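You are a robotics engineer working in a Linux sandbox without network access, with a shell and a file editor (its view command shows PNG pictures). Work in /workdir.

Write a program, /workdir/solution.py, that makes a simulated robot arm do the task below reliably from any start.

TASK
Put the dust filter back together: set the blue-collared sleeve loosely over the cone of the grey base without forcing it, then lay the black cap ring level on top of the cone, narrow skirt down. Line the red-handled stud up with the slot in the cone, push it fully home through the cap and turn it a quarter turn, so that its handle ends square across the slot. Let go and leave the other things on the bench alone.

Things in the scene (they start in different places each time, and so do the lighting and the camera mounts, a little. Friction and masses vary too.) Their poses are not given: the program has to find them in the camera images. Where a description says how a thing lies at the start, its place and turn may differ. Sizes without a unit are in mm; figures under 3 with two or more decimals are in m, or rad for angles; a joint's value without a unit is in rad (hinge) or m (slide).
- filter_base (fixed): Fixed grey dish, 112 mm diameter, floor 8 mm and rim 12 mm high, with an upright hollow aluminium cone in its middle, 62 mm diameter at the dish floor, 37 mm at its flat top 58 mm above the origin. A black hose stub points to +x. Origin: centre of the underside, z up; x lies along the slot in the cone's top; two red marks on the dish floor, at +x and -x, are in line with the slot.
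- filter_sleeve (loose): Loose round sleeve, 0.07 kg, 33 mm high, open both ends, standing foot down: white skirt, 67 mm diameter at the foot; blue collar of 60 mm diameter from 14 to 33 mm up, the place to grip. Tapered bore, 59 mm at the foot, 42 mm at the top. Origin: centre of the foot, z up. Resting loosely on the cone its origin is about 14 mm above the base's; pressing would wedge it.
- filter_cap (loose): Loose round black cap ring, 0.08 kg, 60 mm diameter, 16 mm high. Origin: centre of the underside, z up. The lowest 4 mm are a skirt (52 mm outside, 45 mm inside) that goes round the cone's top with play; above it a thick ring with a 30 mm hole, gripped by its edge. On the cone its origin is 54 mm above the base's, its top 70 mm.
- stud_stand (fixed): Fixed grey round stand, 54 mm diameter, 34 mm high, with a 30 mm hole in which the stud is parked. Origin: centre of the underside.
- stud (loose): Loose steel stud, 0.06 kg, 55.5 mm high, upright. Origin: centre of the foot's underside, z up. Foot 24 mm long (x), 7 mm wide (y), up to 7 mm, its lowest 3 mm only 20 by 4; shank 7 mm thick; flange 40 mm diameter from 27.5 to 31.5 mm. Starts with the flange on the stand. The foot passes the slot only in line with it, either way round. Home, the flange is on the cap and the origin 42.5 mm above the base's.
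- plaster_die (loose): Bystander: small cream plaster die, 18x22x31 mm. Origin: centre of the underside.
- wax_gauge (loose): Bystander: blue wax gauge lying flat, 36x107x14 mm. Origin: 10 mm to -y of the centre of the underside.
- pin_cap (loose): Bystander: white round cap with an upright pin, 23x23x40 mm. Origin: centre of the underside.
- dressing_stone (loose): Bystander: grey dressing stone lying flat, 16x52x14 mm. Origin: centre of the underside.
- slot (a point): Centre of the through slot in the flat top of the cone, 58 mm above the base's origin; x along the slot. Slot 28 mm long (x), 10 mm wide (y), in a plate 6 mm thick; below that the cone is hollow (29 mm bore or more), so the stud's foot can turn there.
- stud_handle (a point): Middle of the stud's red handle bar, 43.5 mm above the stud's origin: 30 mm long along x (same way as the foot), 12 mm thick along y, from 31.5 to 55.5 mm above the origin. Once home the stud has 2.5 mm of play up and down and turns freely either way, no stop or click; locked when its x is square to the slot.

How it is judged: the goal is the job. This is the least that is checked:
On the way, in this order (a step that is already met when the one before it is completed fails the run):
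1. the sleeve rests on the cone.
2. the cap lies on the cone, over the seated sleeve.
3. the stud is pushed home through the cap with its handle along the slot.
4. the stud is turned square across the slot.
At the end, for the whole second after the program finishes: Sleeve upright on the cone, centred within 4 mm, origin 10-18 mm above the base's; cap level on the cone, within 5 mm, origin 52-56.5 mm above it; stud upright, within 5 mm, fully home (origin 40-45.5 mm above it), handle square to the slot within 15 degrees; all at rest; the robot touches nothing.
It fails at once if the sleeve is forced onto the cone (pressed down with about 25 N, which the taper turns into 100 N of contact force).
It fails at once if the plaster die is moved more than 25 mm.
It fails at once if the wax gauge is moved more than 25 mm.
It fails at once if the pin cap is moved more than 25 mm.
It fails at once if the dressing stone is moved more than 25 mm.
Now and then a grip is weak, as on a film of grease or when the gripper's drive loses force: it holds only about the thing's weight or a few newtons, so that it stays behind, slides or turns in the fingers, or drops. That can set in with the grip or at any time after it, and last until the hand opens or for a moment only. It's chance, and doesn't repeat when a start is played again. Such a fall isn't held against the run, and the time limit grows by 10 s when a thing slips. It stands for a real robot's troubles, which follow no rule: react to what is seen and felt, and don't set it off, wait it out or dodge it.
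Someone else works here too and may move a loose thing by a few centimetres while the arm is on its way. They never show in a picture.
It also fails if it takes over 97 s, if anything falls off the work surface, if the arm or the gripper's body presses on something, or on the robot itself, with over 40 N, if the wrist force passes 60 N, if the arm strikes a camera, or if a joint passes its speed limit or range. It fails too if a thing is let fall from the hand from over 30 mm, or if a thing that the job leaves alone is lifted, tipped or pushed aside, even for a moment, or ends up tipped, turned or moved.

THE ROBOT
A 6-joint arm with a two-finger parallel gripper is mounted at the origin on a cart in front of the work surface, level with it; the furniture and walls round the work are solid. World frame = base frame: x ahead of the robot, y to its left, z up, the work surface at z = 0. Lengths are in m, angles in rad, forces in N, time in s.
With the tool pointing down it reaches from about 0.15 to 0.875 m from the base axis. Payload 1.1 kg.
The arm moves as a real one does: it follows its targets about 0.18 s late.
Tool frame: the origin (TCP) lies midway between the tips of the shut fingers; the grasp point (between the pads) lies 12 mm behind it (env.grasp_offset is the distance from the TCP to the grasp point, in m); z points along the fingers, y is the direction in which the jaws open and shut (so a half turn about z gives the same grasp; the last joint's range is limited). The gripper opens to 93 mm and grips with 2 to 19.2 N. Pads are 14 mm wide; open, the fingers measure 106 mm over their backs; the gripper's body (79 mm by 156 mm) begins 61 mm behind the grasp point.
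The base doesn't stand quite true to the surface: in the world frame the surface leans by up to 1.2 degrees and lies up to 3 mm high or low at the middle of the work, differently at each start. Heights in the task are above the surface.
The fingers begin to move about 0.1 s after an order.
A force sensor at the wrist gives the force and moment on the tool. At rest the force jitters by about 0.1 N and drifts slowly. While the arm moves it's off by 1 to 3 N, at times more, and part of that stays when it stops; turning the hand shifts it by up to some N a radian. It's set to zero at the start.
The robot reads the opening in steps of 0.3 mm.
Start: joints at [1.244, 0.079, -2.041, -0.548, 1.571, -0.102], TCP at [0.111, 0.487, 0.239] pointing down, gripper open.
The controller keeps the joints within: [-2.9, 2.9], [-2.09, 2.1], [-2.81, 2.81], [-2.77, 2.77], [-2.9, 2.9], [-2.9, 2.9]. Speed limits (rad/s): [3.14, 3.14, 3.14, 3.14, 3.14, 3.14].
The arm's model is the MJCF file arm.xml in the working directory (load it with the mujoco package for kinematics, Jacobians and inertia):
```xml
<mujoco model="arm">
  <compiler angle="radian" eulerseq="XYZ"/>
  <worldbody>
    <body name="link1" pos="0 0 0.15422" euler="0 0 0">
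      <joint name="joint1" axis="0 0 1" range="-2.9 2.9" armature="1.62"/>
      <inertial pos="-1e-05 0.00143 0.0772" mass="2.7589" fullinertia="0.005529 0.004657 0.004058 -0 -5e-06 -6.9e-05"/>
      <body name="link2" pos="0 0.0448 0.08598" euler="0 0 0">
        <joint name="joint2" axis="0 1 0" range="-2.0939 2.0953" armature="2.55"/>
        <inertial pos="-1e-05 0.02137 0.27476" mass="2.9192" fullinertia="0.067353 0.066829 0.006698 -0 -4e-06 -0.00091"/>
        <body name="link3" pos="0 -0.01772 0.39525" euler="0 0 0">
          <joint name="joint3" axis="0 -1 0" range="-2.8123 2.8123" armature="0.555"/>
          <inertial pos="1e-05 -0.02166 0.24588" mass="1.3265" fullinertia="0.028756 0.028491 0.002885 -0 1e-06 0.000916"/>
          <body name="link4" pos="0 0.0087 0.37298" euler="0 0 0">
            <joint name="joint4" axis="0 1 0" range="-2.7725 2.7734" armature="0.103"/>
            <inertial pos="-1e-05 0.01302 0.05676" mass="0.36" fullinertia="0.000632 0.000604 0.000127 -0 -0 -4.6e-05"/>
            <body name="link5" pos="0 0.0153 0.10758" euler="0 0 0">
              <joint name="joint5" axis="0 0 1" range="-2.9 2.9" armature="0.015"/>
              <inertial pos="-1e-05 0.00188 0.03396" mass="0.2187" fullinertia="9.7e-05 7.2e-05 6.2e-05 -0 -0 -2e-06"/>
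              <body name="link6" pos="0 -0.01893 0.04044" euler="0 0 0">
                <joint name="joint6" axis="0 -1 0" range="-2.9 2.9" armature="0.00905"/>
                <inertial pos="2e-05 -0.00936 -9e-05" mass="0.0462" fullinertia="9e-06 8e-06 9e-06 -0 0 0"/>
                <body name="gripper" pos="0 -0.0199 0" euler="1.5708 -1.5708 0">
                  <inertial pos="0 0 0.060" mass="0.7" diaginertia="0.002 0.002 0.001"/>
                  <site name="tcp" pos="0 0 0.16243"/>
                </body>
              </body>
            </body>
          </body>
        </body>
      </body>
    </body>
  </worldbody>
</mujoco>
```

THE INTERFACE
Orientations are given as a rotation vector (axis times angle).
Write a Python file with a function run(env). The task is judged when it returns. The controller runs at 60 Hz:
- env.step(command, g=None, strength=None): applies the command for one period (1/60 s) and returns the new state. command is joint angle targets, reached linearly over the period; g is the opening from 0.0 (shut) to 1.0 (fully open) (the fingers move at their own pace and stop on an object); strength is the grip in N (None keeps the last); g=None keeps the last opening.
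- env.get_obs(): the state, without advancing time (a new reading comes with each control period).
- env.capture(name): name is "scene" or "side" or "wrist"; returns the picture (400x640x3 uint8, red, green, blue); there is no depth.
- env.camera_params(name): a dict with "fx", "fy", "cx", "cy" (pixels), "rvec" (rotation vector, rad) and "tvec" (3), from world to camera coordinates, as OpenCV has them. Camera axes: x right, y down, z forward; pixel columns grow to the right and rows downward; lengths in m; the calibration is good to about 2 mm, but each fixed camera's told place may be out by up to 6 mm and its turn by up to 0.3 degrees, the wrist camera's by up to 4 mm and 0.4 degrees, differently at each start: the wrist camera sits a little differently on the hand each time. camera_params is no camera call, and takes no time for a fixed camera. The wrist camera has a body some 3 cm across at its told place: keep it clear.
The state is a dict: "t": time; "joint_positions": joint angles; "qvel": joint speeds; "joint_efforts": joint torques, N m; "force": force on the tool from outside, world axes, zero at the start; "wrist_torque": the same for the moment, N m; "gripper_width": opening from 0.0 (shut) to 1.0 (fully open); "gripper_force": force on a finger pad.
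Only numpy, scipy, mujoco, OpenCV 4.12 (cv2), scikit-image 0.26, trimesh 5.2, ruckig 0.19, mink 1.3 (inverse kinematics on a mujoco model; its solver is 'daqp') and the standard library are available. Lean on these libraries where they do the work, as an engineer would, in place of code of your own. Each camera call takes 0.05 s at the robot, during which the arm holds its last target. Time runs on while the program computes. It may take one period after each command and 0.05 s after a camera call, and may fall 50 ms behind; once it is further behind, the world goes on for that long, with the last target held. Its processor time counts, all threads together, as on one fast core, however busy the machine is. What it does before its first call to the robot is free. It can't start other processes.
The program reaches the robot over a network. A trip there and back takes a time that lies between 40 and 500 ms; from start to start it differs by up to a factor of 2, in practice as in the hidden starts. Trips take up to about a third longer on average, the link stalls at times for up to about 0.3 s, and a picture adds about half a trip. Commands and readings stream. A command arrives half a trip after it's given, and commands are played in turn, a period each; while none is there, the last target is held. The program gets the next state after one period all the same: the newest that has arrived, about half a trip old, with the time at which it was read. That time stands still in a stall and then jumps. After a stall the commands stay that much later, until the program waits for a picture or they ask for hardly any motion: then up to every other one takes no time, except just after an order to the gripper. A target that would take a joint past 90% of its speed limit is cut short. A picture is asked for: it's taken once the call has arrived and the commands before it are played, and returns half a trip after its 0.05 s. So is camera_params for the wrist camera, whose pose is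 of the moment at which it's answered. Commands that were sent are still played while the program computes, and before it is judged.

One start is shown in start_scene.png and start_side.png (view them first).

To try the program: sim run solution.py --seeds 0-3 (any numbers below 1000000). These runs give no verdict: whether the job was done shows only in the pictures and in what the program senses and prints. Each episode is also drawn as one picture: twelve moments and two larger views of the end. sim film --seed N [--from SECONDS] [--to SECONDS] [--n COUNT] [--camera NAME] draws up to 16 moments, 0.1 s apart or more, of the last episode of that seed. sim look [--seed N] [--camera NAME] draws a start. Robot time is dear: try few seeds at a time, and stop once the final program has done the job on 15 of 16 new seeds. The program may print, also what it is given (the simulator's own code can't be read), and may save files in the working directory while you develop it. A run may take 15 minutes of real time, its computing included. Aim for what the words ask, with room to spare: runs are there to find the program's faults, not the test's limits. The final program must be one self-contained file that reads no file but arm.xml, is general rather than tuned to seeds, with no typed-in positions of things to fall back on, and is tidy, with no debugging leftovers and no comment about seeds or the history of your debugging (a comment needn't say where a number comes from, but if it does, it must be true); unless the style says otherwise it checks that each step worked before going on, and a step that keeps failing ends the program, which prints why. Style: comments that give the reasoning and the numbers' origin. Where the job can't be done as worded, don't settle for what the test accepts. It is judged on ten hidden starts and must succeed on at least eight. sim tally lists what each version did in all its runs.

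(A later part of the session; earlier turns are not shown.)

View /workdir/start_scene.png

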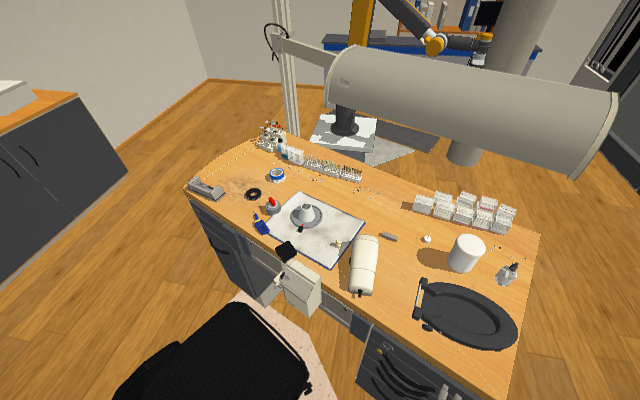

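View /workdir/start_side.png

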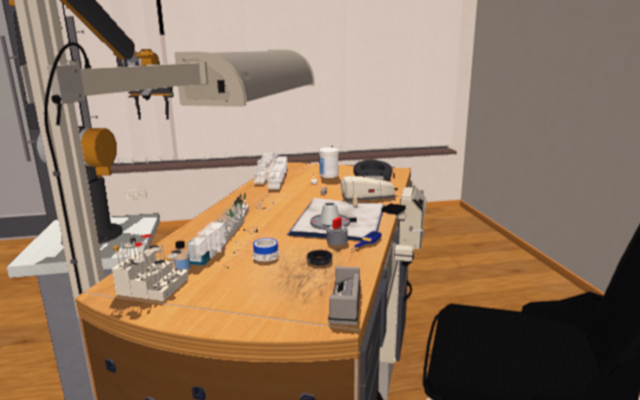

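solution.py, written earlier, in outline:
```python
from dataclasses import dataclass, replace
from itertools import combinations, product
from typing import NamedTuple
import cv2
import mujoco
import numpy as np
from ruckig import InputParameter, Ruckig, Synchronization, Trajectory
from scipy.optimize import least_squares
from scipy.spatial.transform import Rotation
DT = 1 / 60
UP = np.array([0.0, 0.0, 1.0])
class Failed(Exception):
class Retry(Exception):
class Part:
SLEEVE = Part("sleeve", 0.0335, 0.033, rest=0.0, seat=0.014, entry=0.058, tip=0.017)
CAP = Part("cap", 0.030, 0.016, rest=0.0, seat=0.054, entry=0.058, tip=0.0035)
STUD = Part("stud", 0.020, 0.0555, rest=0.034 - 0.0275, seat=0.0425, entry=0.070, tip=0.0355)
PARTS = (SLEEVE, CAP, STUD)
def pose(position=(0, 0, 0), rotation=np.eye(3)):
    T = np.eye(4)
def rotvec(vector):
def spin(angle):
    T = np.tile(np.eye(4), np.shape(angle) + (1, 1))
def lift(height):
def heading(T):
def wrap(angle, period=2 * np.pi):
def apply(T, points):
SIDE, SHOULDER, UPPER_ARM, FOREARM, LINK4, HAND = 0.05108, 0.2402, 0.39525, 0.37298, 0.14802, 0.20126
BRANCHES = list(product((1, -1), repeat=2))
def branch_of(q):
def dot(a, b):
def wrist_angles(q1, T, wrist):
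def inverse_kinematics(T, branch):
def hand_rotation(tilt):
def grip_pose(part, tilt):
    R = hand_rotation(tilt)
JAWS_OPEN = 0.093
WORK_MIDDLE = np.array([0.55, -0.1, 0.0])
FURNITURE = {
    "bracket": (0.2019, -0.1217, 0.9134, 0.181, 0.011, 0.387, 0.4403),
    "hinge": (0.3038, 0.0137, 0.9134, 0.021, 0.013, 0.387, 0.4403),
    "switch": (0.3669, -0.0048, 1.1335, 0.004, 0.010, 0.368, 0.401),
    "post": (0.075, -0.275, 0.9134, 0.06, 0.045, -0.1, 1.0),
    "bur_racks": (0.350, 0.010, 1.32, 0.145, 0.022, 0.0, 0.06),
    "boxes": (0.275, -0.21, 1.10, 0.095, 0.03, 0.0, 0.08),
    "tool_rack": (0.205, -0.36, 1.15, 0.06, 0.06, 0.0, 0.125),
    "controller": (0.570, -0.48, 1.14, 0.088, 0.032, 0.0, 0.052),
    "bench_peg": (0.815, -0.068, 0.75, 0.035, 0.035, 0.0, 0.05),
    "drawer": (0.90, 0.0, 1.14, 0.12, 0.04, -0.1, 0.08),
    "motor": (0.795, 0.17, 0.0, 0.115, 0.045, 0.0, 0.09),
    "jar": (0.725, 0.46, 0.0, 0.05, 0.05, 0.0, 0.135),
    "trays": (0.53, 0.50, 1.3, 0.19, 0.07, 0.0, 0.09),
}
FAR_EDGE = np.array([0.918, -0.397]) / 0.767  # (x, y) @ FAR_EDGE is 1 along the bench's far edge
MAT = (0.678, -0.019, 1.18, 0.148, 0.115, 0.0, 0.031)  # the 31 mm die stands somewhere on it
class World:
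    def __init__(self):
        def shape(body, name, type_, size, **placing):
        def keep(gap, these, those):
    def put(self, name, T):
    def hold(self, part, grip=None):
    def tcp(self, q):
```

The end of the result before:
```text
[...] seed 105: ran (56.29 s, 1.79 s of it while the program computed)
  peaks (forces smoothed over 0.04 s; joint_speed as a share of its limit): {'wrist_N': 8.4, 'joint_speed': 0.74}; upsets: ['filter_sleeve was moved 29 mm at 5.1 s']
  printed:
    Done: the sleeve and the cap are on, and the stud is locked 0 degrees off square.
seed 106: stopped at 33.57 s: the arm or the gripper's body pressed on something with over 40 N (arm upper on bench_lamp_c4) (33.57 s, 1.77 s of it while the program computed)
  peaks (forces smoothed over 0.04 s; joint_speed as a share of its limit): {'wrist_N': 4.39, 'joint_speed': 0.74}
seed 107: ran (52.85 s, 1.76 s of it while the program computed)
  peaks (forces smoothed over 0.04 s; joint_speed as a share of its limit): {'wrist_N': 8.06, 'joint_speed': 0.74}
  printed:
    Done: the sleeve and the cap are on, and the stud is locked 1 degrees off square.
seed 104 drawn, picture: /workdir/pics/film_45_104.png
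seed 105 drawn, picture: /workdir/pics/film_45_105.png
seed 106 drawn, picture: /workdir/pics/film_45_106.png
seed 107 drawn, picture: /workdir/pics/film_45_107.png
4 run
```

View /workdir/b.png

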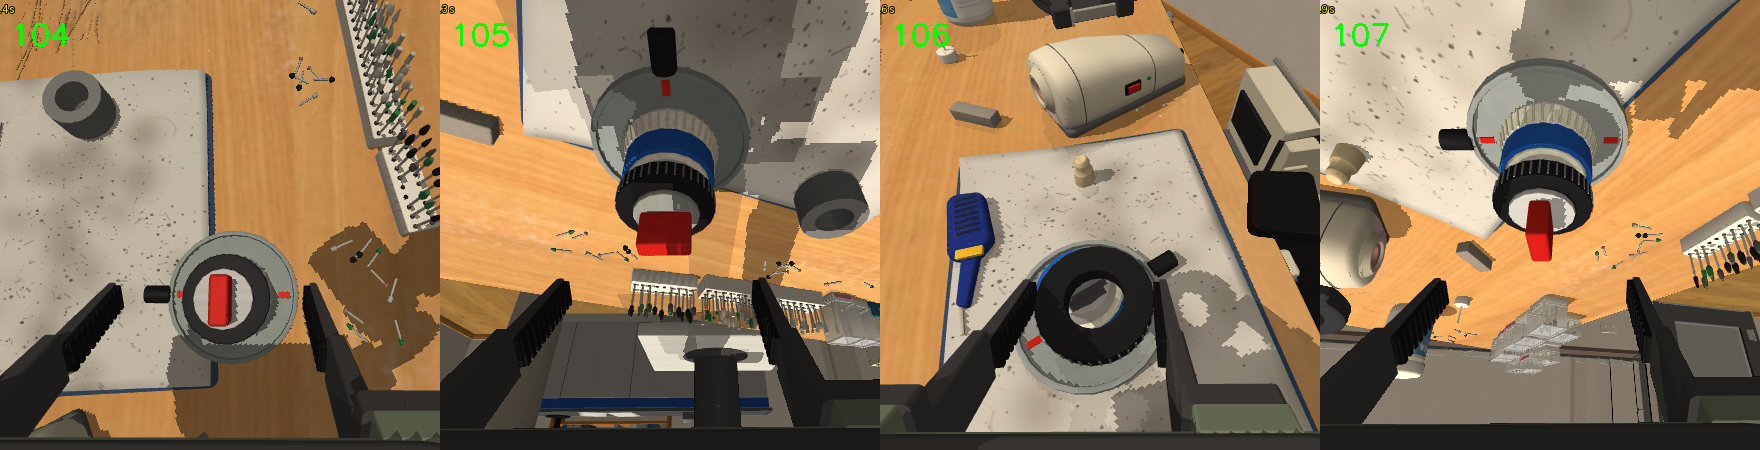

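```bash
cd /workdir && cat dbg_run.py; grep -rn "lamp_c" --include=* -I . 2>/dev/null | head; sim tally | tail -40
```

View /workdir/pics/film_45_106.png

```text
import pickle,os
np.set_printoptions(precision=3,suppress=True,linewidth=170)
_D={'views':[],'log':[],'over':[],'t':0}
def _f(a):
    if isinstance(a,np.ndarray) and a.shape==(4,4): return '<%s r%s>'%((a[:3,3]*1000).round(1),np.degrees(Rotation.from_matrix(a[:3,:3]).as_rotvec()).round(1))
    if isinstance(a,Stance): return '{turn %d tilt %d %s c%.1f}'%(round(np.degrees(a.turn)),round(np.degrees(-np.arcsin(a.grip[2,0]))),a.q.round(2),a.cost)
    if isinstance(a,float): return '%.4g'%a
    return str(a)
def log(*a):
    if len(a)>4 and isinstance(a[4],View):
        if a[2] is not None: _D['over'].append((a[0],a[1],a[2],len(_D['views'])-1))
        a=a[:2]+((np.linalg.inv(a[5])@a[2] if a[2] is not None else None),a[3])
    print('%.1f'%_D['t'],*map(_f,a))
_look=Robot.look;_step=Robot.step;_run=run
def look(s):
    v=_look(s);_D['views'].append((v.image,v.K,v.hand,v.mount,v.jaws,v.holding));_D['mount']=s.mount;_D['places']=dict(s.world.places);return v
def step(s,q):
    _step(s,q);_D['t']=s.obs['t'];_D['log'].append((q,s.obs,s.gripped))
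    weak=s.gripped is not None and s.obs['gripper_force']<.6*s.strength
    if weak and not _D.get('weak'): print('%.1f'%_D['t'],'WEAK',s.obs['gripper_force'],s.jaws)
    _D['weak']=weak
Robot.look=look;Robot.step=step
def run(env):
    try:_run(env)
    finally:
        W=World();W.put('bench',_D['places']['bench']);lo=(9,)
        for q,o,g in _D['log'][::3]:
            W.room_at(o['joint_positions'])
            for c in W.data.contact:
                n=(W.model.geom(c.geom1).name,W.model.geom(c.geom2).name);lo=min(lo,(round(c.dist*1000,1)/1000,n,o['t']))
        print('closest',lo)
        k='d/r%d.pkl'%int(abs(_D['log'][3][1]['joint_efforts'][0])*1e7);print(k);pickle.dump(_D,open(k,'wb'))
versions 1-6: 9 runs
version 7, probe7.py: 1 runs, on seeds 1; peak wrist force 2 N, highest fall 0 mm, largest shift of a thing to be left alone 0 mm
version 8, probe8.py: 1 runs, on seeds 1; peak wrist force 8 N, highest fall 0 mm, largest shift of a thing to be left alone 0 mm
version 9, dev.py: 1 runs, on seeds 1; peak wrist force 2 N, highest fall 1 mm, largest shift of a thing to be left alone 0 mm
version 10, dev.py: 3 runs, on seeds 0-2; peak wrist force 4 N, highest fall 1 mm, largest shift of a thing to be left alone 0 mm
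version 11, probe9.py: 1 runs, on seeds 0; peak wrist force 18 N, highest fall 0 mm, largest shift of a thing to be left alone 0 mm
version 12, dev.py: 4 runs, on seeds 0,2-4; peak wrist force 9 N, highest fall 1 mm, largest shift of a thing to be left alone 0 mm
version 13, dev.py: 6 runs, on seeds 5-10; peak wrist force 11 N, highest fall 1 mm, largest shift of a thing to be left alone 0 mm
version 14, devi.py: 1 runs, on seeds 7; peak wrist force 2 N, highest fall 57 mm, largest shift of a thing to be left alone 30 mm
version 15, devi.py: 1 runs, on seeds 10; peak wrist force 7 N, highest fall 38 mm, largest shift of a thing to be left alone 0 mm
version 16, devi.py: 1 runs, on seeds 7; peak wrist force 8 N, highest fall 32 mm, largest shift of a thing to be left alone 0 mm
version 17, dev.py: 8 runs, on seeds 11-18; peak wrist force 8 N, highest fall 1 mm, largest shift of a thing to be left alone 0 mm
version 18, solution.py as it stands: 8 runs, on seeds 100-107; peak wrist force 12 N, highest fall 1 mm, largest shift of a thing to be left alone 0 mm
```

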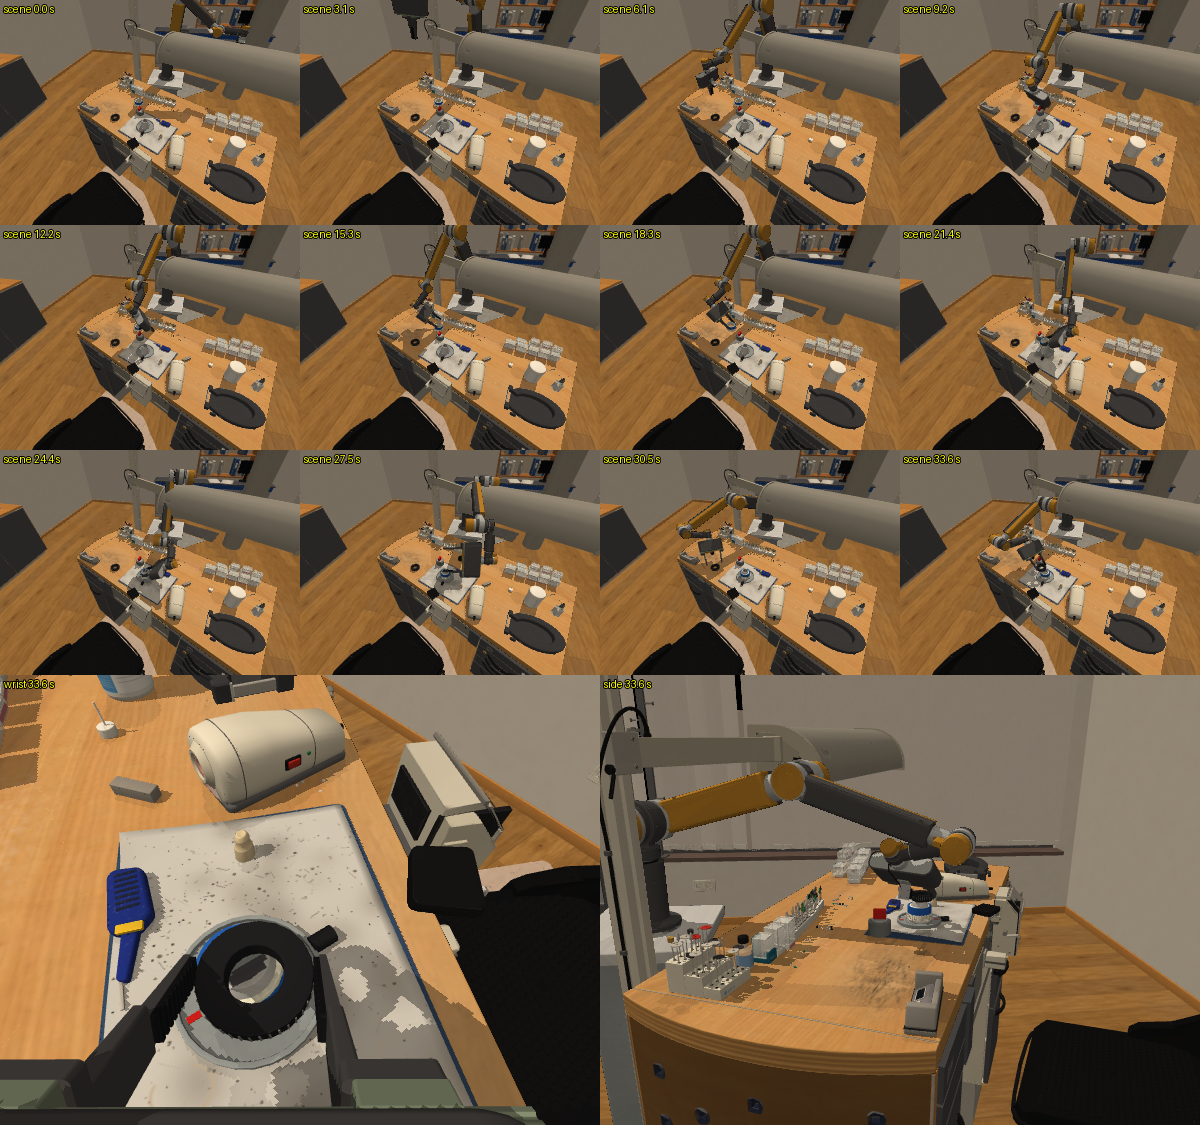

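```bash
cd /workdir && ls -t | head -70; tail -60 probe9.py; sim film --seed 106 --from 32.6 --to 33.57 --n 4 --camera side
```

```text
b.png
pics
solution.py
dev.py
e2.py
e1.py
a.png
ends.py
d
mk.sh
src
feas4.py
devi.py
inj.py
replay.py
feas2.py
dims.py
dbg_run.py
ed.py
probe9.py
show.py
tv.py
dbg.py
feas3.py
feas.py
probe8.py
lay.py
ba.py
fitarm.py
probe7.py
kin.py
probe6.py
probe5.py
probe4.py
o.png
probe3.py
looks
probe2.py
lib.py
probe.py
arm.xml
start_scene.png
start_side.png
        if part is None:
            held.size[:2], held.pos = 0.001, self.model.geom("palm").pos
        else:
            T = np.linalg.inv(grip) @ lift(part.height / 2)
            held.size[:2], held.pos = (part.radius, part.height / 2), T[:3, 3]
            mujoco.mju_mat2Quat(held.quat, T[:3, :3].flatten())

    def tcp(self, q):
        self.data.qpos[:] = q
        mujoco.mj_kinematics(self.model, self.data)
        return pose(self.data.site_xpos[0], self.data.site_xmat[0].reshape(3, 3))

    def room_at(self, q):
        self.data.qpos[:] = q
        mujoco.mj_kinematics(self.model, self.data)
        mujoco.mj_collision(self.model, self.data)
        contact = self.data.contact
        return (contact.dist / contact.includemargin).min() if self.data.ncon else 1.0

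    def room(self, postures):
        """Least room over one or more postures; negative if any is out of range or collides."""
        postures = np.atleast_2d(postures)
        if not (abs(postures) < self.limits).all():
            return -1.0
        least = 1.0
        for q in postures:
            least = min(least, self.room_at(q))
            if least < 0:
                break
        return least
np.set_printoptions(precision=1,suppress=True)
bench=pose(WORK_MIDDLE+.0016*UP,rotvec([.013,.0025,0]))@pose(-WORK_MIDDLE)
u=np.array([.4235,.9059,0]);F=bench@pose([.4252,-.0194,0],np.c_[[u[1],-u[0],0],u,UP])   # axes n,u,z
def run(env):
    import pickle
    W=World();S={'q':env.get_obs()['joint_positions'],'R':spin(np.pi/2)[:3,:3]@hand_rotation(np.pi/2)};L=[]
    ik=lambda p:inverse_kinematics(F@pose(np.array(p)/1000,S['R']),(1,1))
    def go(q,T):
        q0=S['q'];n=int(T*60)
        for i in range(1,n+1):
            s=i/n;S['q']=q0+(np.array(q)-q0)*s*s*(3-2*s);o=env.step(S['q'],0.)
        return o
    def sweep(a,b,back):
        a,b=np.array(a,float),np.array(b,float)
        go(ik(a+back),.55);go(ik(a),.45);f0=go(S['q'],.3)['force'];n=int(np.linalg.norm(b-a)/14*60)
        for p in np.linspace(a,b,n):
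            S['q']=ik(p);o=env.step(S['q'])
            if np.linalg.norm(o['force']-f0)>3: print('contact',a,(np.linalg.inv(F)@W.tcp(o['joint_positions']))[:3,3]*1000,F[:3,:3].T@(o['force']-f0),o['t']);break
        else: print('free',a,b,o['t'])
        p=p-14*(b-a)/np.linalg.norm(b-a);go(ik(p),.15);go(ik(p+back),.45)
    go([1.2,-.1,-1.3,.37,1.57,0],1.2);go(ik([30,40,540]),1.6);go(ik([30,40,380]),.9)
    k=np.array([0,60,0])
    for z in(352,380,410): sweep([22,-32,z],[-85,-32,z],k)
    sweep([-45,-32,470],[-45,-32,390],k)
    for n in(-55,-105,-160): sweep([n,-32,325],[n,-32,400],k)
    for z in(385,435): sweep([-210,-32,z],[-115,-32,z],k)
    sweep([-62,20,385],[-62,-40,385],k*.3)
    go(ik([-30,40,540]),.8);S['R']=hand_rotation(0);go(ik([-50,-70,520]),1.3);S['R']=spin(-np.pi/2+.5)[:3,:3]@hand_rotation(1.2);go(ik([0,-130,480]),1.5);go(S['q'],.4)
    pickle.dump((env.capture('wrist'),env.camera_params('wrist'),F),open('d/cap.pkl','wb'))
    sweep([-62,-55,385],[-62,0,385],np.array([15,-25,0]))
picture: /workdir/pics/part_7_106.png
```

```bash
cd /workdir && cat fitarm.py; ls d | head -80; ls looks | head; cat lay.py | head -40; cat feas2.py; sim film --seed 106 --from 33.57 --to 33.57 --n 1 --camera side;  sim film --seed 106 --from 33.57 --to 33.57 --n 1 --camera scene
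```

View /workdir/pics/part_7_106.png

```text
from lib import *
U=np.array([.611,.7916,0]);N=np.array([U[1],-U[0],0])
from kin import aik,RR
q=aik(np.array([.549*np.cos(-.45),.549*np.sin(-.45),.12]),RR(0,0))[0]
C=[[-0.5148,0.7372,-1.7489],[-0.15,0.8783,-1.1],[-.8,.6879,-1.1],[.0913,1.05,-.6],[-.55,1.1621,-.1],[-0.1046,0.7715,-1.6178],[.146,.45,-1.9],q[:3]]
s,n,z=np.meshgrid(np.linspace(-.15,.212,363),np.linspace(.229,.251,12),np.linspace(.385,.446,31))
P=(s[...,None]*U+n[...,None]*N+z[...,None]*np.array([0,0,1])).reshape(-1,3)
im=np.full((800,1600,3),255,'u1');cols=[(255,0,0),(0,160,0),(0,0,255),(200,0,200),(0,170,170),(200,140,0),(0,0,0),(120,120,120)]
for k,b in enumerate((2,3)):
    for g in range(-80,81,10):
        cv2.line(im,(k*800+400+g*5,0),(k*800+400+g*5,800),(225,)*3 if g else (150,)*3);cv2.line(im,(k*800,400+g*5),(k*800+800,400+g*5),(225,)*3 if g else (150,)*3)
    for i,q in enumerate(C):
        fk(np.r_[q,0,0,0]);L=(P-d.xpos[b])@d.xmat[b].reshape(3,3)*1000
        L=L[(abs(L[:,:2]).max(1)<80)&(L[:,2]>-40)]
        if len(L)==0: continue
        j=np.hypot(L[:,0],L[:,1]).argmin();print(b,i,L[j])
        h=cv2.convexHull(np.c_[k*800+400+5*L[:,1],400-5*L[:,0]].astype('i4'));cv2.polylines(im,[h],True,cols[i],2)
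        cv2.putText(im,'%d z=%d'%(i,L[j,2]),tuple(int(v) for v in h[:,0].mean(0)),0,.6,cols[i],2)
save('a.png',im)
arm.pkl
cap.pkl
fall_sleeve.pkl
lay.pkl
p116951.pkl
p123164.pkl
p130575.pkl
p152150.pkl
r1147357.pkl
r1334270.pkl
r1385959.pkl
r1481402.pkl
r1496023.pkl
r1678439.pkl
r1745439.pkl
r174783.pkl
r1823598.pkl
r1948821.pkl
r198862.pkl
r244805.pkl
r253232.pkl
r274817.pkl
r326439.pkl
r768743.pkl
r790933.pkl
r796802.pkl
r873797.pkl
views0.pkl
views1.pkl
warped.pkl
s10.png
s11.png
s12.png
s13.png
s14.png
s15.png
s16.png
s17.png
s18.png
s19.png
from lib import *
b="""87,48,101,33 378,70,383,50 618,110,622,90 885,66,895,50 1155,97,1149,78 1437,59,1430,41 127,247,137,229 405,226,418,208 589,260,599,241 865,277,872,258 1181,246,1173,229 1432,216,1429,198 112,415,116,397 369,397,373,378 626,423,637,406 896,460,908,441 1196,440,1199,420 1408,448,1420,430 126,583,122,565 345,611,356,594 605,637,605,618 944,606,948,587 1179,594,1175,575 1407,610,1418,593 59,812,72,795 378,831,386,812 594,818,592,798 910,757,912,738 1160,791,1166,772 1401,799,1412,780 96,982,93,962 367,945,356,927 659,995,662,975 906,1000,898,980 1170,983,1167,964 1421,985,1429,966 124,1175,136,1156 326,1149,319,1130 666,1135,661,1115 911,1135,903,1116 1156,1151,1146,1133 1452,1118,1445,1100 102,1295,101,1277 368,1343,380,1324 639,1371,635,1351 927,1337,919,1318 1120,1327,1110,1310 1443,1290,1449,1273"""
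b=np.array([eval(x) for x in b.split()]);W=pickle.load(open('d/warped.pkl','rb'));out=[]
yy,xx=np.mgrid[-22:23,-22:23];rr=np.hypot(xx,yy)*2
def K(a,b,c): k=((rr>=a)&(rr<=b))*1.;n=((rr<a-4)|((rr>b+6)&(rr<c)))*1.;return k/k.sum()-n/n.sum()
for k in range(48):
    im,p=W[k+4];u=b[k]-np.tile([k%6*268,k//6*179],2);P=[[.8-u[1]*.0028+.008,.3-u[0]*.0028]];yaw=np.arctan2(u[0]-u[2],u[1]-u[3])
    R,G,B=np.moveaxis(im.astype('f4')+10,2,0)
    for f,z,kk in((np.clip((B-R)/(B+R),0,.25),.028,K(20,31,44)),(-np.log(R),.012,K(15,30,44)),(np.clip((R-G)/(R+G),.2,.5),.052,K(0,12,30))):
        s=cv2.filter2D(ortho(f,p,z,x=(.33,.72 if z>.05 else .66),y=(-.46,.05),res=.002),-1,kk);i,j=np.unravel_index(s.argmax(),s.shape);P.append([(.72 if z>.05 else .66)-i*.002,.05-j*.002])
    out.append((np.array(P),yaw));print(k+4,np.array(P).round(2).ravel(),round(yaw,2),np.hypot(*np.array(P).T).round(2))
pickle.dump(out,open('d/lay.pkl','wb'))
exec(open('src/a_model.py').read()+open('src/b_plan.py').read())
import time,pickle,sys
np.set_printoptions(precision=2,suppress=True,linewidth=170)
W=World();rng=np.random.default_rng(1)
for x,y,z,a,t in [(.64,-.22,.22,-.3,0),(.55,-.29,.14,-1.9,0),(.55,-.18,.13,-.5,.4),(.64,-.05,.14,-.5,.35),(.62,-.02,.14,1.9,-.5),(.6,.0,.14,2.1,-.6)]:
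    q0=inverse_kinematics(pose([x,y,z])@spin(a)@pose(rotation=hand_rotation(t)),(1,1));print(q0,W.room(q0))
LAY=pickle.load(open("d/lay.pkl","rb"))
def go(a,b):
    t=time.time()
    r=Route(W,a,b)
    try:p=r.plan()
    except Retry: return ' FAIL%.1f'%(time.time()-t)+str(a)+str(b)
    return ' %d/%.1f/%.2f'%(len(p)-1,sum(travel_time(u,v)+.4 for u,v in zip(p,p[1:])),time.time()-t)+'*'*round((.6-r.needed)*10)
for k in range(48):
    P=LAY[k][0];y=[LAY[k][1],rng.uniform(-.45,.45)];B=pose([*P[0],0])@spin(y[0]);T={p:pose([*P[i+1],p.rest])@spin(y[1]) for i,p in enumerate(PARTS)}
    W.put('dish',B);W.put('cone',B);W.put('stand',pose([*P[3],0]));[W.put(p.name,T[p]) for p in PARTS];s='';q=q0
    for p in PARTS:
        W.put(p.name,None);t=time.time()
        try:a,b=choose_grasp(W,p,T[p],B,q)
        except Retry: s+=' NOGRASP'+str(np.array(y));continue
        s+=' | %3d %s c%.1f,%.1f (%.2f)'%(np.degrees(-np.arcsin(a.grip[2,0])),''.join('+-'[int(v<0)] for v in branch_of(a.q)+branch_of(b.q)),a.cost,b.cost,time.time()-t)
        W.put(p.name,T[p]);s+=go(q,a.q);W.put(p.name,None);W.hold(p,grip_pose(p,-np.arcsin(a.grip[2,0])));s+=go(a.q,b.q);W.hold(None);W.put(p.name,B@lift(p.seat));q=b.q
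    print(k+4,s)
picture: /workdir/pics/part_8_106.png
picture: /workdir/pics/part_9_106.png
```

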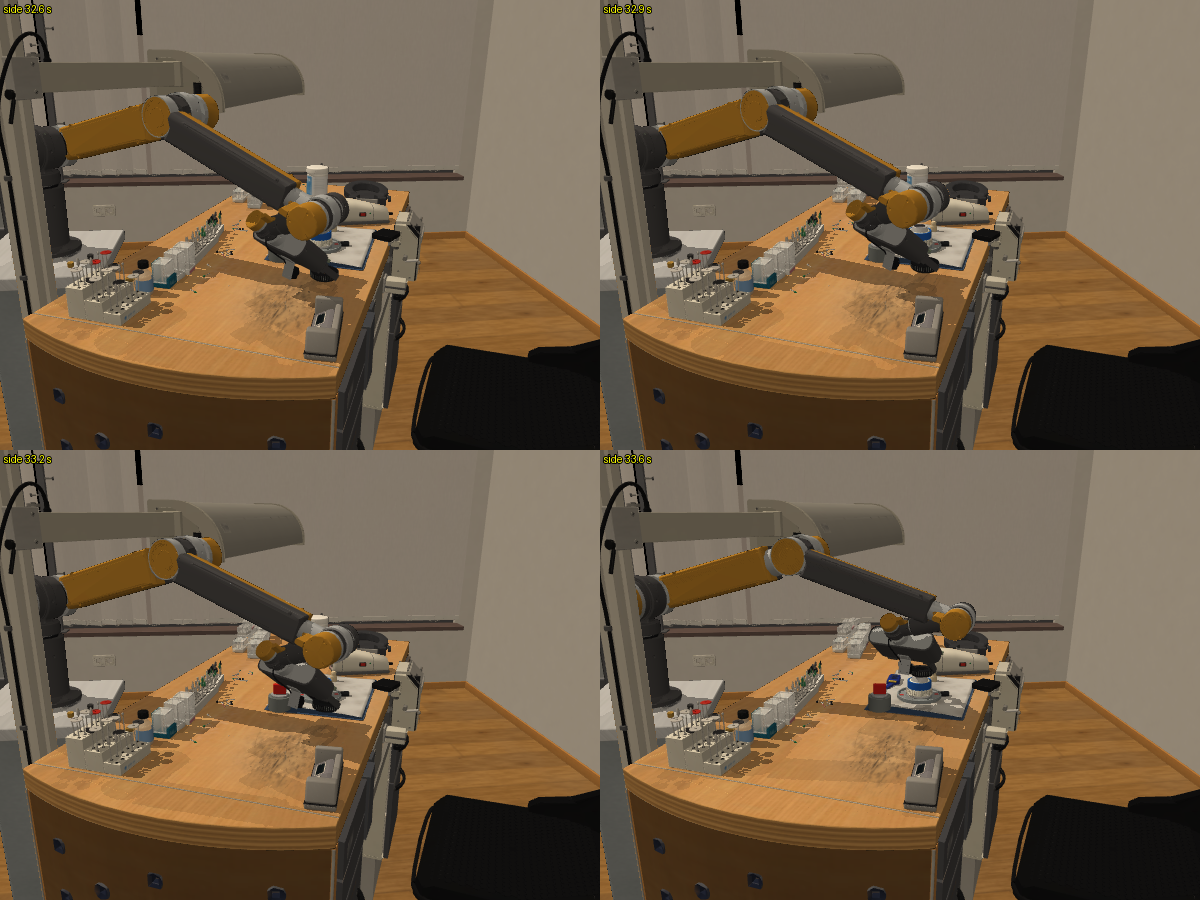

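```bash
cd /workdir && grep -l arm.pkl *.py; cat probe7.py; cat probe6.py | tail -40; python -c "
import pickle;a=pickle.load(open('d/arm.pkl','rb'));print(type(a),len(a));
for x in a: print([type(y) if not hasattr(y,'shape') or y.size>10 else y.round(2) for y in x])"; python feas2.py | cut -c1-170
```

```text
probe7.py
import numpy as np, pickle, mujoco
np.set_printoptions(precision=4,suppress=True,linewidth=150)
m=mujoco.MjModel.from_xml_path('arm.xml'); d=mujoco.MjData(m)
def run(env):
    S={'q':env.get_obs()['joint_positions']};L=[]
    def go(q,T,pic=False):
        q0=S['q'];n=int(T*60)
        for i in range(1,n+1):
            s=i/n;S['q']=q0+(np.array(q)-q0)*s*s*(3-2*s);env.step(S['q'])
        if pic:
            for i in range(25): env.step(S['q'])
            L.append(({n:(env.capture(n),env.camera_params(n)) for n in ['scene','side','wrist']},env.get_obs()['joint_positions']))
            pickle.dump(L,open('d/arm.pkl','wb'))
    def creep(j,to,v,thr):
        q0=S['q'].copy();n=int(60*abs(to-q0[j])/v);E=[]
        for i in range(1,n+1):
            S['q']=q0.copy();S['q'][j]+=(to-q0[j])*i/n
            o=env.step(S['q']);d.qpos[:]=o['joint_positions'];mujoco.mj_forward(m,d);E.append(o['joint_efforts']-d.qfrc_bias)
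            if i>70 and (E[-1]-E[-15])[j]*np.sign(to-q0[j])>thr:
                print('contact',j,o['joint_positions'].round(4).tolist(),E[-1]-E[-15],o['t']);q=S['q'].copy();q[j]-=.04*np.sign(to-q0[j]);go(q,.15);go(q0,.5);return
        print('free',j,o['joint_positions'],o['t']);go(q0,.5)
    go([1.2,.1,-1.1,.37,1.57,0],1.3);go([-.45,.45,-.9,.2,1.57,0],2,True)
    go([-.45,.45,-1.4,-.28,1.57,1.57],1.3,True)
    go([-.45,.45,-1.4,2.3,-1.57,0],2.2,True)
    creep(3,2.76,.06,.35)
    go([-.45,.45,-1.2,0,1.57,0],2.2)
    go([-.15,.7,-1.1,0,1.57,0],1); creep(1,.95,.025,1.)
    go([-.8,.66,-1.1,0,1.57,0],1.3,True); creep(1,.9,.025,1.)
    go([-.8,.5,-1.1,0,1.57,0],.5);go([.22,.5,-1.1,0,1.57,0],1.3);go([.16,.45,-1.9,-.78,1.57,0],1.3,True);creep(0,0,.015,1.)
    go([.2,.9,-.9,-.2,1.57,0],1.3);go([.17,1.05,-.6,-.1,1.57,0],.8);creep(0,0,.015,1.)
    go([.17,1.35,-.1,.1,1.57,0],1);go([-.55,1.35,-.1,.1,1.57,0],1.4,True);creep(1,1.1,.025,1.)

def run(env):
    o=env.get_obs(); S={'q':o['joint_positions'],'c':np.array([.1114,.4873,0.238,1.346])}
    def go(c,T=None,v=None):
        c0=S['c'];c=np.array(c);guard=v is not None
        if guard:
            T=np.linalg.norm((c-c0)[:3])/v
            for i in range(20): o=env.step(S['q'])
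            f0=o['force']
        n=int(T*60)
        for i in range(1,n+1):
            s=i/n; s=s*s*(3-2*s) if not guard else s
            S['c']=c0+(c-c0)*s
            S['q']=ik(S['c'][:3],Rot.from_euler('z',S['c'][3]).as_matrix()@np.diag([1,-1,-1]),S['q'])
            o=env.step(S['q'],0.)
            if guard and np.linalg.norm(o['force']-f0)>3:
                print('contact',o['t'],fk(o['joint_positions'])[0]*1000,o['force']-f0)
                u=(c-c0)/np.linalg.norm((c-c0)[:3]); go(S['c']-.015*u,.15); return True
        if guard: print('free',c0,c,o['t'])
    def up(): go(np.r_[S['c'][:2],.5,S['c'][3]],.7)
    A=np.array([.11,-.27]);B=np.array([.325,.025]);u=(B-A)/np.linalg.norm(B-A);n=np.array([u[1],-u[0]]);y=np.arctan2(n[1],n[0])
    go((.15,.47,.53,1.2),1.2);go((.44,.17,.5,y),1.8)
    for k in (.06,.2):
        up(); go(np.r_[B-k*u-.05*n,.5,y],1.2);go(np.r_[B-k*u-.05*n,.43,y],.7); go(np.r_[B-k*u,.43,y],v=.008)
    up()
    def creep(c,v):
        c0=S['c'];c=np.array(c);n=int(60*np.linalg.norm((c-c0)[:3])/v);E=[]
        for i in range(1,n+1):
            S['c']=c0+(c-c0)*i/n
            S['q']=ik(S['c'][:3],Rot.from_euler('z',S['c'][3]).as_matrix()@np.diag([1,-1,-1]),S['q'])
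            o=env.step(S['q'],0.)
            d.qpos[:]=o['joint_positions'];mujoco.mj_forward(m,d);E.append(o['joint_efforts']-d.qfrc_bias)
            if i%60==0: print(S['c'],E[-1][:3])
            if i>90 and abs(E[-1]-E[-20])[1]>.8:
                print('ARM contact',o['joint_positions'].tolist(),E[-1]-E[-20],o['force']); go(S['c']+[0,0,.02,0],.15); return
        print('arm free',o['joint_positions'].tolist())
    go((.6,-.25,.5,-.4),1.5);go((.6,-.27,.2,-.4),1.5);go((.58,-.27,.075,-.4),1.5)
    creep((.585,-.272,.012,-.4),.006) 
    go((.58,-.27,.13,-.4),1);go((.68,-.02,.13,0),1.5);go((.68,-.02,.08,0),1)
    creep((.68,-.02,.012,0),.006) 
<class 'list'> 6
[<class 'dict'>, array([-0.45,  0.45, -0.9 ,  0.2 ,  1.57,  0.  ])]
[<class 'dict'>, array([-0.45,  0.45, -1.4 , -0.28,  1.57,  1.57])]
[<class 'dict'>, array([-0.45,  0.45, -1.4 ,  2.3 , -1.57,  0.  ])]
[<class 'dict'>, array([-0.8 ,  0.66, -1.1 ,  0.  ,  1.57, -0.  ])]
[<class 'dict'>, array([ 0.16,  0.45, -1.9 , -0.78,  1.57,  0.  ])]
[<class 'dict'>, array([-0.55,  1.35, -0.1 ,  0.1 ,  1.57, -0.  ])]
[-0.41  0.51 -1.52 -0.46  1.57 -0.11] 1.0
[-0.57  0.5  -1.78 -0.72  1.57  1.33] 1.0
[-0.42  0.55 -1.6  -0.18  1.6   0.08] 1.0
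[-0.19  0.64 -1.43 -0.17  1.68  0.29] 1.0
[-0.25  0.57 -1.62 -0.33  1.98 -2.21] 1.0
[-0.23  0.58 -1.57 -0.14  1.99 -2.42] 1.0
4  |  27 -+-+ c0.1,0.9 (0.18) 4/4.0/0.25 3/2.2/0.51 | -27 ++++ c0.4,0.2 (0.27) 2/2.6/0.12 3/1.7/0.02 |  22 ++++ c0.4,1.1 (0.12) 2/1.8/0.01 2/1.1/0.01
5  | -32 ++++ c0.0,0.0 (0.22) 1/0.7/0.00 2/1.1/0.02 |  39 -+-+ c0.0,0.2 (0.18) 5/4.7/0.28 4/3.0/0.38 |  55 -+++ c1.1,3.4 (0.06) 3/2.0/0.14 4/3.6/0.22
6  | -29 ++++ c0.1,0.1 (0.31) 1/2.4/0.00 3/2.0/0.08 | -29 -+-+ c0.0,0.0 (0.24) 3/3.8/0.24 3/2.6/0.22 | -32 ++++ c1.4,1.9 (0.11) 2/2.3/0.08 2/2.4/0.16
7  | -27 ++++ c0.9,0.5 (0.23) 2/2.7/0.04 3/1.6/0.03 |  42 ++++ c0.1,0.0 (0.25) 2/1.7/0.01 2/1.4/0.01 |  22 ++++ c1.4,4.2 (0.06) 2/1.2/0.01 2/1.3/0.01
8  | -27 -+-+ c0.3,0.4 (0.31) 1/1.9/0.00 2/1.1/0.01 | -32 ++++ c1.4,0.9 (0.28) 2/2.9/0.07 3/1.9/0.03 |  42 ++++ c0.1,0.3 (0.14) 2/1.6/0.01 2/1.0/0.01
9  | -45 ++++ c0.5,0.4 (0.22) 1/0.5/0.00 3/3.1/0.12 | -35 -+-+ c0.0,0.0 (0.17) 3/3.5/0.17 3/2.8/0.86** |  52 +-+- c0.3,2.3 (0.07) 2/1.9/0.05 2/1.0/0.02
10  |  17 ++++ c0.2,0.1 (0.27) 1/1.0/0.00 2/1.3/0.02 | -42 ++++ c0.6,0.2 (0.22) 2/2.2/0.03 2/1.1/0.01 |  29 -+++ c0.0,1.4 (0.08) 4/3.9/0.21 4/3.8/0.22
11  |  45 +++- c0.0,0.1 (0.21) 2/1.8/0.01 2/2.4/0.25 | -37 -+-+ c0.0,0.3 (0.20) 2/2.8/0.07 1/0.9/0.00 |  12 ++++ c0.2,0.2 (0.15) 4/4.3/0.27 2/1.1/0.01
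12  |  12 ++++ c0.1,0.0 (0.34) 1/1.0/0.00 3/1.9/0.02 | -17 ++++ c0.9,0.0 (0.31) 2/2.0/0.01 3/1.8/0.02 |  39 ++++ c0.3,0.7 (0.13) 2/2.1/0.03 2/1.1/0.01
13  |  20 ++++ c0.0,0.0 (0.39) 1/1.3/0.00 2/1.5/0.01 |  39 ++++ c0.0,0.0 (0.27) 2/1.5/0.01 2/1.4/0.02 |  20 ++++ c1.3,0.7 (0.10) 2/1.8/0.01 2/2.1/0.07
14  | -27 ++++ c0.0,0.1 (0.24) 1/0.6/0.00 3/1.5/0.02 |  39 -+-+ c1.0,0.3 (0.15) 4/4.3/0.30 4/3.1/0.24 |  25 ++++ c1.3,1.4 (0.07) 1/1.7/0.00 2/1.0/0.01
15  |  27 ++++ c0.0,1.3 (0.20) 1/1.3/0.00 2/1.4/0.02 | -29 -+-+ c0.0,0.0 (0.16) 3/3.0/0.15 2/1.2/0.01 |  14 ++++ c0.2,4.3 (0.10) 3/2.7/0.10 2/1.0/0.01
16  | -20 ++++ c0.0,0.4 (0.25) 1/0.7/0.00 2/1.1/0.01 | -35 ++++ c0.2,0.0 (0.23) 1/0.9/0.00 2/1.3/0.02 |  25 ++++ c0.0,0.3 (0.13) 1/1.2/0.00 2/1.0/0.01
17  | -45 +++- c0.1,1.4 (0.23) 1/0.9/0.00 3/3.1/0.26 |  17 ++++ c1.1,1.2 (0.22) 2/2.4/0.12 2/1.3/0.02 |  17 ++++ c0.0,3.1 (0.09) 1/0.7/0.00 2/1.1/0.01
18  |  32 -+-+ c0.0,0.5 (0.23) 2/2.5/0.06 3/2.0/0.11 | -39 -+-+ c0.2,0.0 (0.19) 3/2.3/0.09 2/1.6/0.03 |  27 ++++ c0.5,0.9 (0.11) 3/2.8/0.10 2/1.8/0.02
19  | -35 -+-+ c0.2,0.1 (0.28) 1/1.9/0.00 2/1.2/0.01 | -37 -+-+ c0.0,0.0 (0.20) 4/3.7/0.18 4/3.0/0.20 |  55 -+-+ c1.1,2.4 (0.10) 2/1.9/0.01 2/1.2/0.02
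20  | -22 ++++ c0.5,0.2 (0.28) 1/0.8/0.00 2/1.2/0.02 | -45 -+-+ c0.4,0.0 (0.25) 4/4.3/0.36 4/3.7/1.10* |  22 -+++ c0.5,2.2 (0.04) 3/3.0/0.13 4/3.8/0.22
21  | -27 ++++ c0.0,0.0 (0.32) 1/2.6/0.00 2/1.3/0.01 | -45 -+-+ c0.7,0.0 (0.15) 3/3.9/0.13 3/2.9/0.31 |  37 ++++ c0.4,0.0 (0.12) 2/2.1/0.06 2/2.0/0.06
22  |  47 +++- c0.1,0.3 (0.17) 1/1.6/0.00 3/2.7/0.16 | -22 ++++ c0.1,0.7 (0.21) 3/2.9/0.16 1/1.0/0.00 |  12 ++++ c4.4,0.0 (0.14) 1/0.7/0.00 2/2.0/0.05
23  |  32 ++++ c0.0,0.1 (0.28) 1/1.1/0.00 2/1.5/0.06 |  20 -+-+ c0.1,0.1 (0.18) 2/2.2/0.07 2/1.7/0.07 |  29 ++++ c1.2,0.7 (0.09) 3/2.9/0.21 2/1.2/0.02
24  | -25 -+-+ c0.1,0.0 (0.23) 4/4.3/0.25 4/2.8/0.26 | -39 ++++ c0.1,0.0 (0.25) 2/3.2/0.05 2/1.3/0.03 |  42 ++++ c0.0,0.3 (0.14) 2/2.1/0.03 2/1.0/0.01
25  | -45 -+-+ c0.0,1.3 (0.19) 3/4.5/0.24 2/1.2/0.02 | -37 ++++ c1.2,0.2 (0.19) 4/4.8/0.26 2/1.1/0.01 |  14 ++++ c0.0,0.1 (0.15) 2/1.6/0.01 2/1.0/0.01
26  |  32 ++++ c0.7,1.2 (0.22) 1/1.5/0.00 2/1.3/0.03 | -47 -+-+ c0.7,0.0 (0.17) 5/4.4/0.30 2/1.5/0.09 |  50 +-+- c0.0,2.4 (0.06) 2/1.7/0.04 2/1.1/0.03
27  |  22 ++++ c0.4,0.1 (0.27) 1/1.0/0.00 2/1.5/0.02 |  20 -+-+ c0.2,0.0 (0.21) 2/2.1/0.08 3/1.9/0.03 |  14 ++++ c1.2,3.4 (0.08) 3/2.6/0.15 2/1.6/0.01
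28  | -25 -+-+ c0.1,0.0 (0.23) 3/3.9/0.15 3/2.4/0.62* |  27 -+-+ c0.3,0.0 (0.21) 2/1.8/0.02 2/1.1/0.01 | -47 +-++ c0.1,0.0 (0.10) 2/2.2/0.08 2/2.6/0.12
29  | -42 -+-+ c0.5,0.0 (0.23) 4/4.4/0.21 4/3.6/0.37 | -42 ++++ c0.3,0.3 (0.22) 2/3.1/0.13 2/1.2/0.02 |  47 +-++ c2.1,2.4 (0.07) 3/2.7/0.16 2/2.2/0.16
30  |  25 -+-+ c0.1,0.0 (0.28) 2/2.4/0.05 2/1.3/0.02 | -22 -+-+ c0.0,0.0 (0.21) 3/2.6/0.10 3/2.3/0.40 |  32 ++++ c0.0,0.0 (0.13) 2/2.1/0.07 2/1.2/0.01
31  |  45 +++- c0.6,1.7 (0.21) 1/1.0/0.00 3/2.7/0.13 | -45 ++++ c0.7,0.7 (0.22) 2/2.7/0.15 3/1.9/0.02 |  47 +-+- c0.1,2.3 (0.05) 2/2.4/0.12 2/1.1/0.02
32  | -45 ++++ c0.4,0.4 (0.24) 1/0.6/0.00 2/1.0/0.01 | -42 -+-+ c0.2,0.0 (0.18) 3/3.4/0.24 3/1.9/0.04 |  57 -+-+ c0.7,2.8 (0.06) 2/2.0/0.03 2/1.1/0.02
33  | -20 -+-+ c0.0,0.0 (0.19) 4/4.2/0.15 3/2.0/0.41 |  29 ++++ c0.1,0.0 (0.19) 2/2.6/0.07 2/1.3/0.02 | -32 ++++ c0.0,0.0 (0.17) 2/1.9/0.01 2/1.7/0.01
34  | -45 ++++ c0.4,0.1 (0.24) 1/0.6/0.00 2/1.0/0.01 | -45 -+-+ c0.4,0.0 (0.20) 4/4.4/0.26 4/2.9/0.22 |  37 +-++ c3.8,2.9 (0.04) 2/2.5/0.08 2/2.1/0.11
35  | -27 ++++ c0.0,1.4 (0.23) 1/0.8/0.00 2/1.2/0.02 | -32 ++++ c0.4,0.2 (0.23) 1/0.9/0.00 2/1.2/0.02 |  59 +-+- c0.6,2.5 (0.07) 4/3.1/0.22 2/1.3/0.02
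36  | -39 -+-+ c0.0,0.0 (0.20) 4/4.4/0.24 3/2.9/0.14 |  27 -+-+ c0.2,0.0 (0.26) 2/2.1/0.03 2/1.0/0.01 |  22 ++++ c1.0,4.3 (0.08) 2/2.2/0.05 2/1.1/0.01
37  | -47 -+-+ c0.0,0.1 (0.18) 4/3.7/0.25 3/2.3/0.21 | -39 -+-+ c0.1,0.1 (0.29) 3/1.9/0.02 2/1.2/0.03 |  45 ++++ c3.1,2.9 (0.13) 2/2.2/0.05 2/1.0/0.02
38  |  37 ++++ c1.2,0.5 (0.23) 1/0.9/0.00 3/2.0/0.06 | -42 -+-+ c0.2,0.1 (0.21) 3/3.2/0.13 3/2.5/0.23 |  37 ++++ c0.0,2.9 (0.12) 2/1.9/0.02 2/1.0/0.01
39  | -37 ++++ c0.5,0.0 (0.28) 2/2.8/0.05 2/1.2/0.03 | -27 -+-+ c0.0,0.0 (0.21) 3/3.8/0.13 3/2.0/0.04 | -50 +-++ c0.9,5.5 (0.06) 2/2.7/0.11 4/3.4/0.28
40  |  29 -+-+ c0.2,0.0 (0.23) 1/1.8/0.00 2/1.1/0.01 |  25 -+-+ c1.2,0.1 (0.18) 3/2.9/0.12 4/3.0/0.31 |  29 ++++ c0.0,2.5 (0.09) 2/2.2/0.07 2/1.0/0.02
41  |  20 -+-+ c0.0,0.0 (0.29) 2/2.5/0.06 2/1.5/0.03 |  32 ++++ c0.2,0.0 (0.24) 2/2.2/0.08 3/1.8/0.03 |  17 ++++ c0.0,0.0 (0.12) 2/1.3/0.01 2/1.3/0.02
42  | -50 -+-+ c0.6,0.4 (0.17) 3/4.1/0.17 4/4.2/0.66* | -37 ++++ c1.6,0.5 (0.25) 3/2.9/0.17 2/1.3/0.05 |  27 ++++ c0.8,0.2 (0.08) 2/1.5/0.01 2/1.1/0.01
43  |  25 ++++ c0.4,0.4 (0.23) 2/1.4/0.01 2/1.6/0.04 |  32 ++++ c0.0,0.0 (0.25) 1/0.8/0.00 2/1.2/0.02 |  22 ++++ c0.1,0.4 (0.11) 1/0.7/0.00 2/1.0/0.01
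44  | -32 -+-+ c0.0,0.0 (0.25) 1/1.9/0.00 3/1.9/0.02 | -37 -+-+ c1.4,0.0 (0.23) 2/1.0/0.01 2/1.0/0.01 | -29 ++++ c0.0,2.9 (0.13) 2/2.9/0.06 2/1.1/0.01
45  | -42 -+-+ c0.0,0.0 (0.25) 1/1.9/0.00 3/2.1/0.15 | -42 -+-+ c0.5,0.0 (0.18) 2/1.3/0.02 2/1.4/0.03 |  20 ++++ c0.4,0.3 (0.12) 3/2.8/0.10 2/1.0/0.01
46  |  37 -+-+ c0.3,0.8 (0.22) 1/1.9/0.00 3/2.0/0.15 | -39 ++++ c0.0,0.6 (0.23) 2/2.3/0.10 2/1.3/0.02 | -32 ++++ c0.6,3.1 (0.10) 2/2.6/0.05 2/1.0/0.01
47  | -50 -+-+ c0.3,0.0 (0.21) 4/3.7/0.16 3/2.1/0.34 |  37 ++++ c0.0,0.2 (0.23) 2/2.2/0.07 2/1.3/0.01 |  47 +-++ c0.6,1.6 (0.07) 3/2.6/0.13 3/2.5/0.21
48  | -50 ++++ c0.2,0.3 (0.22) 1/0.8/0.00 2/1.2/0.02 | -37 -+-+ c0.6,0.1 (0.16) 3/4.0/0.14 3/2.6/0.22 | -29 ++-+ c0.9,3.5 (0.10) 2/2.9/0.05 2/2.2/0.05
49  | -50 -+-+ c0.1,0.3 (0.15) 4/4.2/0.17 3/3.1/0.18 |  25 ++++ c0.0,0.0 (0.21) 2/2.4/0.09 1/0.7/0.00 |  42 +-++ c1.1,0.0 (0.09) 2/2.3/0.10 2/2.1/0.12
50  |  17 ++++ c0.0,0.0 (0.39) 1/1.3/0.00 2/1.3/0.02 |  37 ++++ c0.1,0.1 (0.22) 2/1.3/0.01 2/1.2/0.02 | -17 -+++ c1.2,0.0 (0.05) 4/3.6/0.18 3/3.8/0.16
51  | -45 -+-+ c1.3,5.1 (0.21) 3/3.9/0.18 2/1.2/0.03 | -42 -+-+ c0.4,0.0 (0.24) 4/3.9/0.18 3/2.1/0.16 | -29 ++++ c1.4,3.5 (0.10) 3/2.8/0.13 2/1.2/0.01
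```

```bash
cd /workdir && cat > armview.py <<'EOF'
from solution import *
import pickle,trimesh
A=pickle.load(open('d/arm.pkl','rb'));W=World();o=[]
def pts(n):
    g=W.model.geom(n);d=W.data.geom(n)
    if g.type==mujoco.mjtGeom.mjGEOM_CAPSULE:
        v=trimesh.creation.icosphere(2,g.size[0]).vertices;v=np.r_[v+[0,0,g.size[1]],v-[0,0,g.size[1]]]
    else: v=drum(g.size[0],-g.size[1],g.size[1])
    return v@d.xmat.reshape(3,3).T+d.xpos
for caps,q in A:
  for cam in('scene','side'):
    im,p=caps[cam];W.tcp(q)
    K=np.array([[p['fx'],0,p['cx']],[0,p['fy'],p['cy']],[0,0,1]])
    pr=lambda P:cv2.projectPoints(np.array(P,float),np.array(p['rvec']),np.array(p['tvec']),K,None)[0][:,0]
    b=W.data.body('link3');c=pr([b.xpos])[0]
    if not(0<c[0]<640 and 5<c[1]<400):continue
    S=5;M=np.array([[S,0,275-S*c[0]],[0,S,230-S*c[1]]]);t=cv2.warpAffine(im[...,::-1],M,(550,500),flags=cv2.INTER_CUBIC)
    f=lambda P:np.int32(pr(P)*S+M[:,2])
    for n in [W.model.geom(i).name for i in range(W.model.ngeom) if W.model.geom_bodyid[i] in(2,3)]:
        cv2.polylines(t,[cv2.convexHull(f(pts(n)))],True,(0,255,0),1)
    for y in range(-60,141,20):
        u=f([b.xpos+b.xmat.reshape(3,3)[:,1]*y/1000])[0];cv2.circle(t,tuple(map(int,u)),2,(255,0,0),-1)
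    o.append(t)
print(len(o));o+=[o[0]*0]*(-len(o)%3)
cv2.imwrite('a.png',np.vstack([np.hstack(o[i:i+3]) for i in range(0,len(o),3)]))
EOF
python armview.py
```

View /workdir/a.png

```text
2
```

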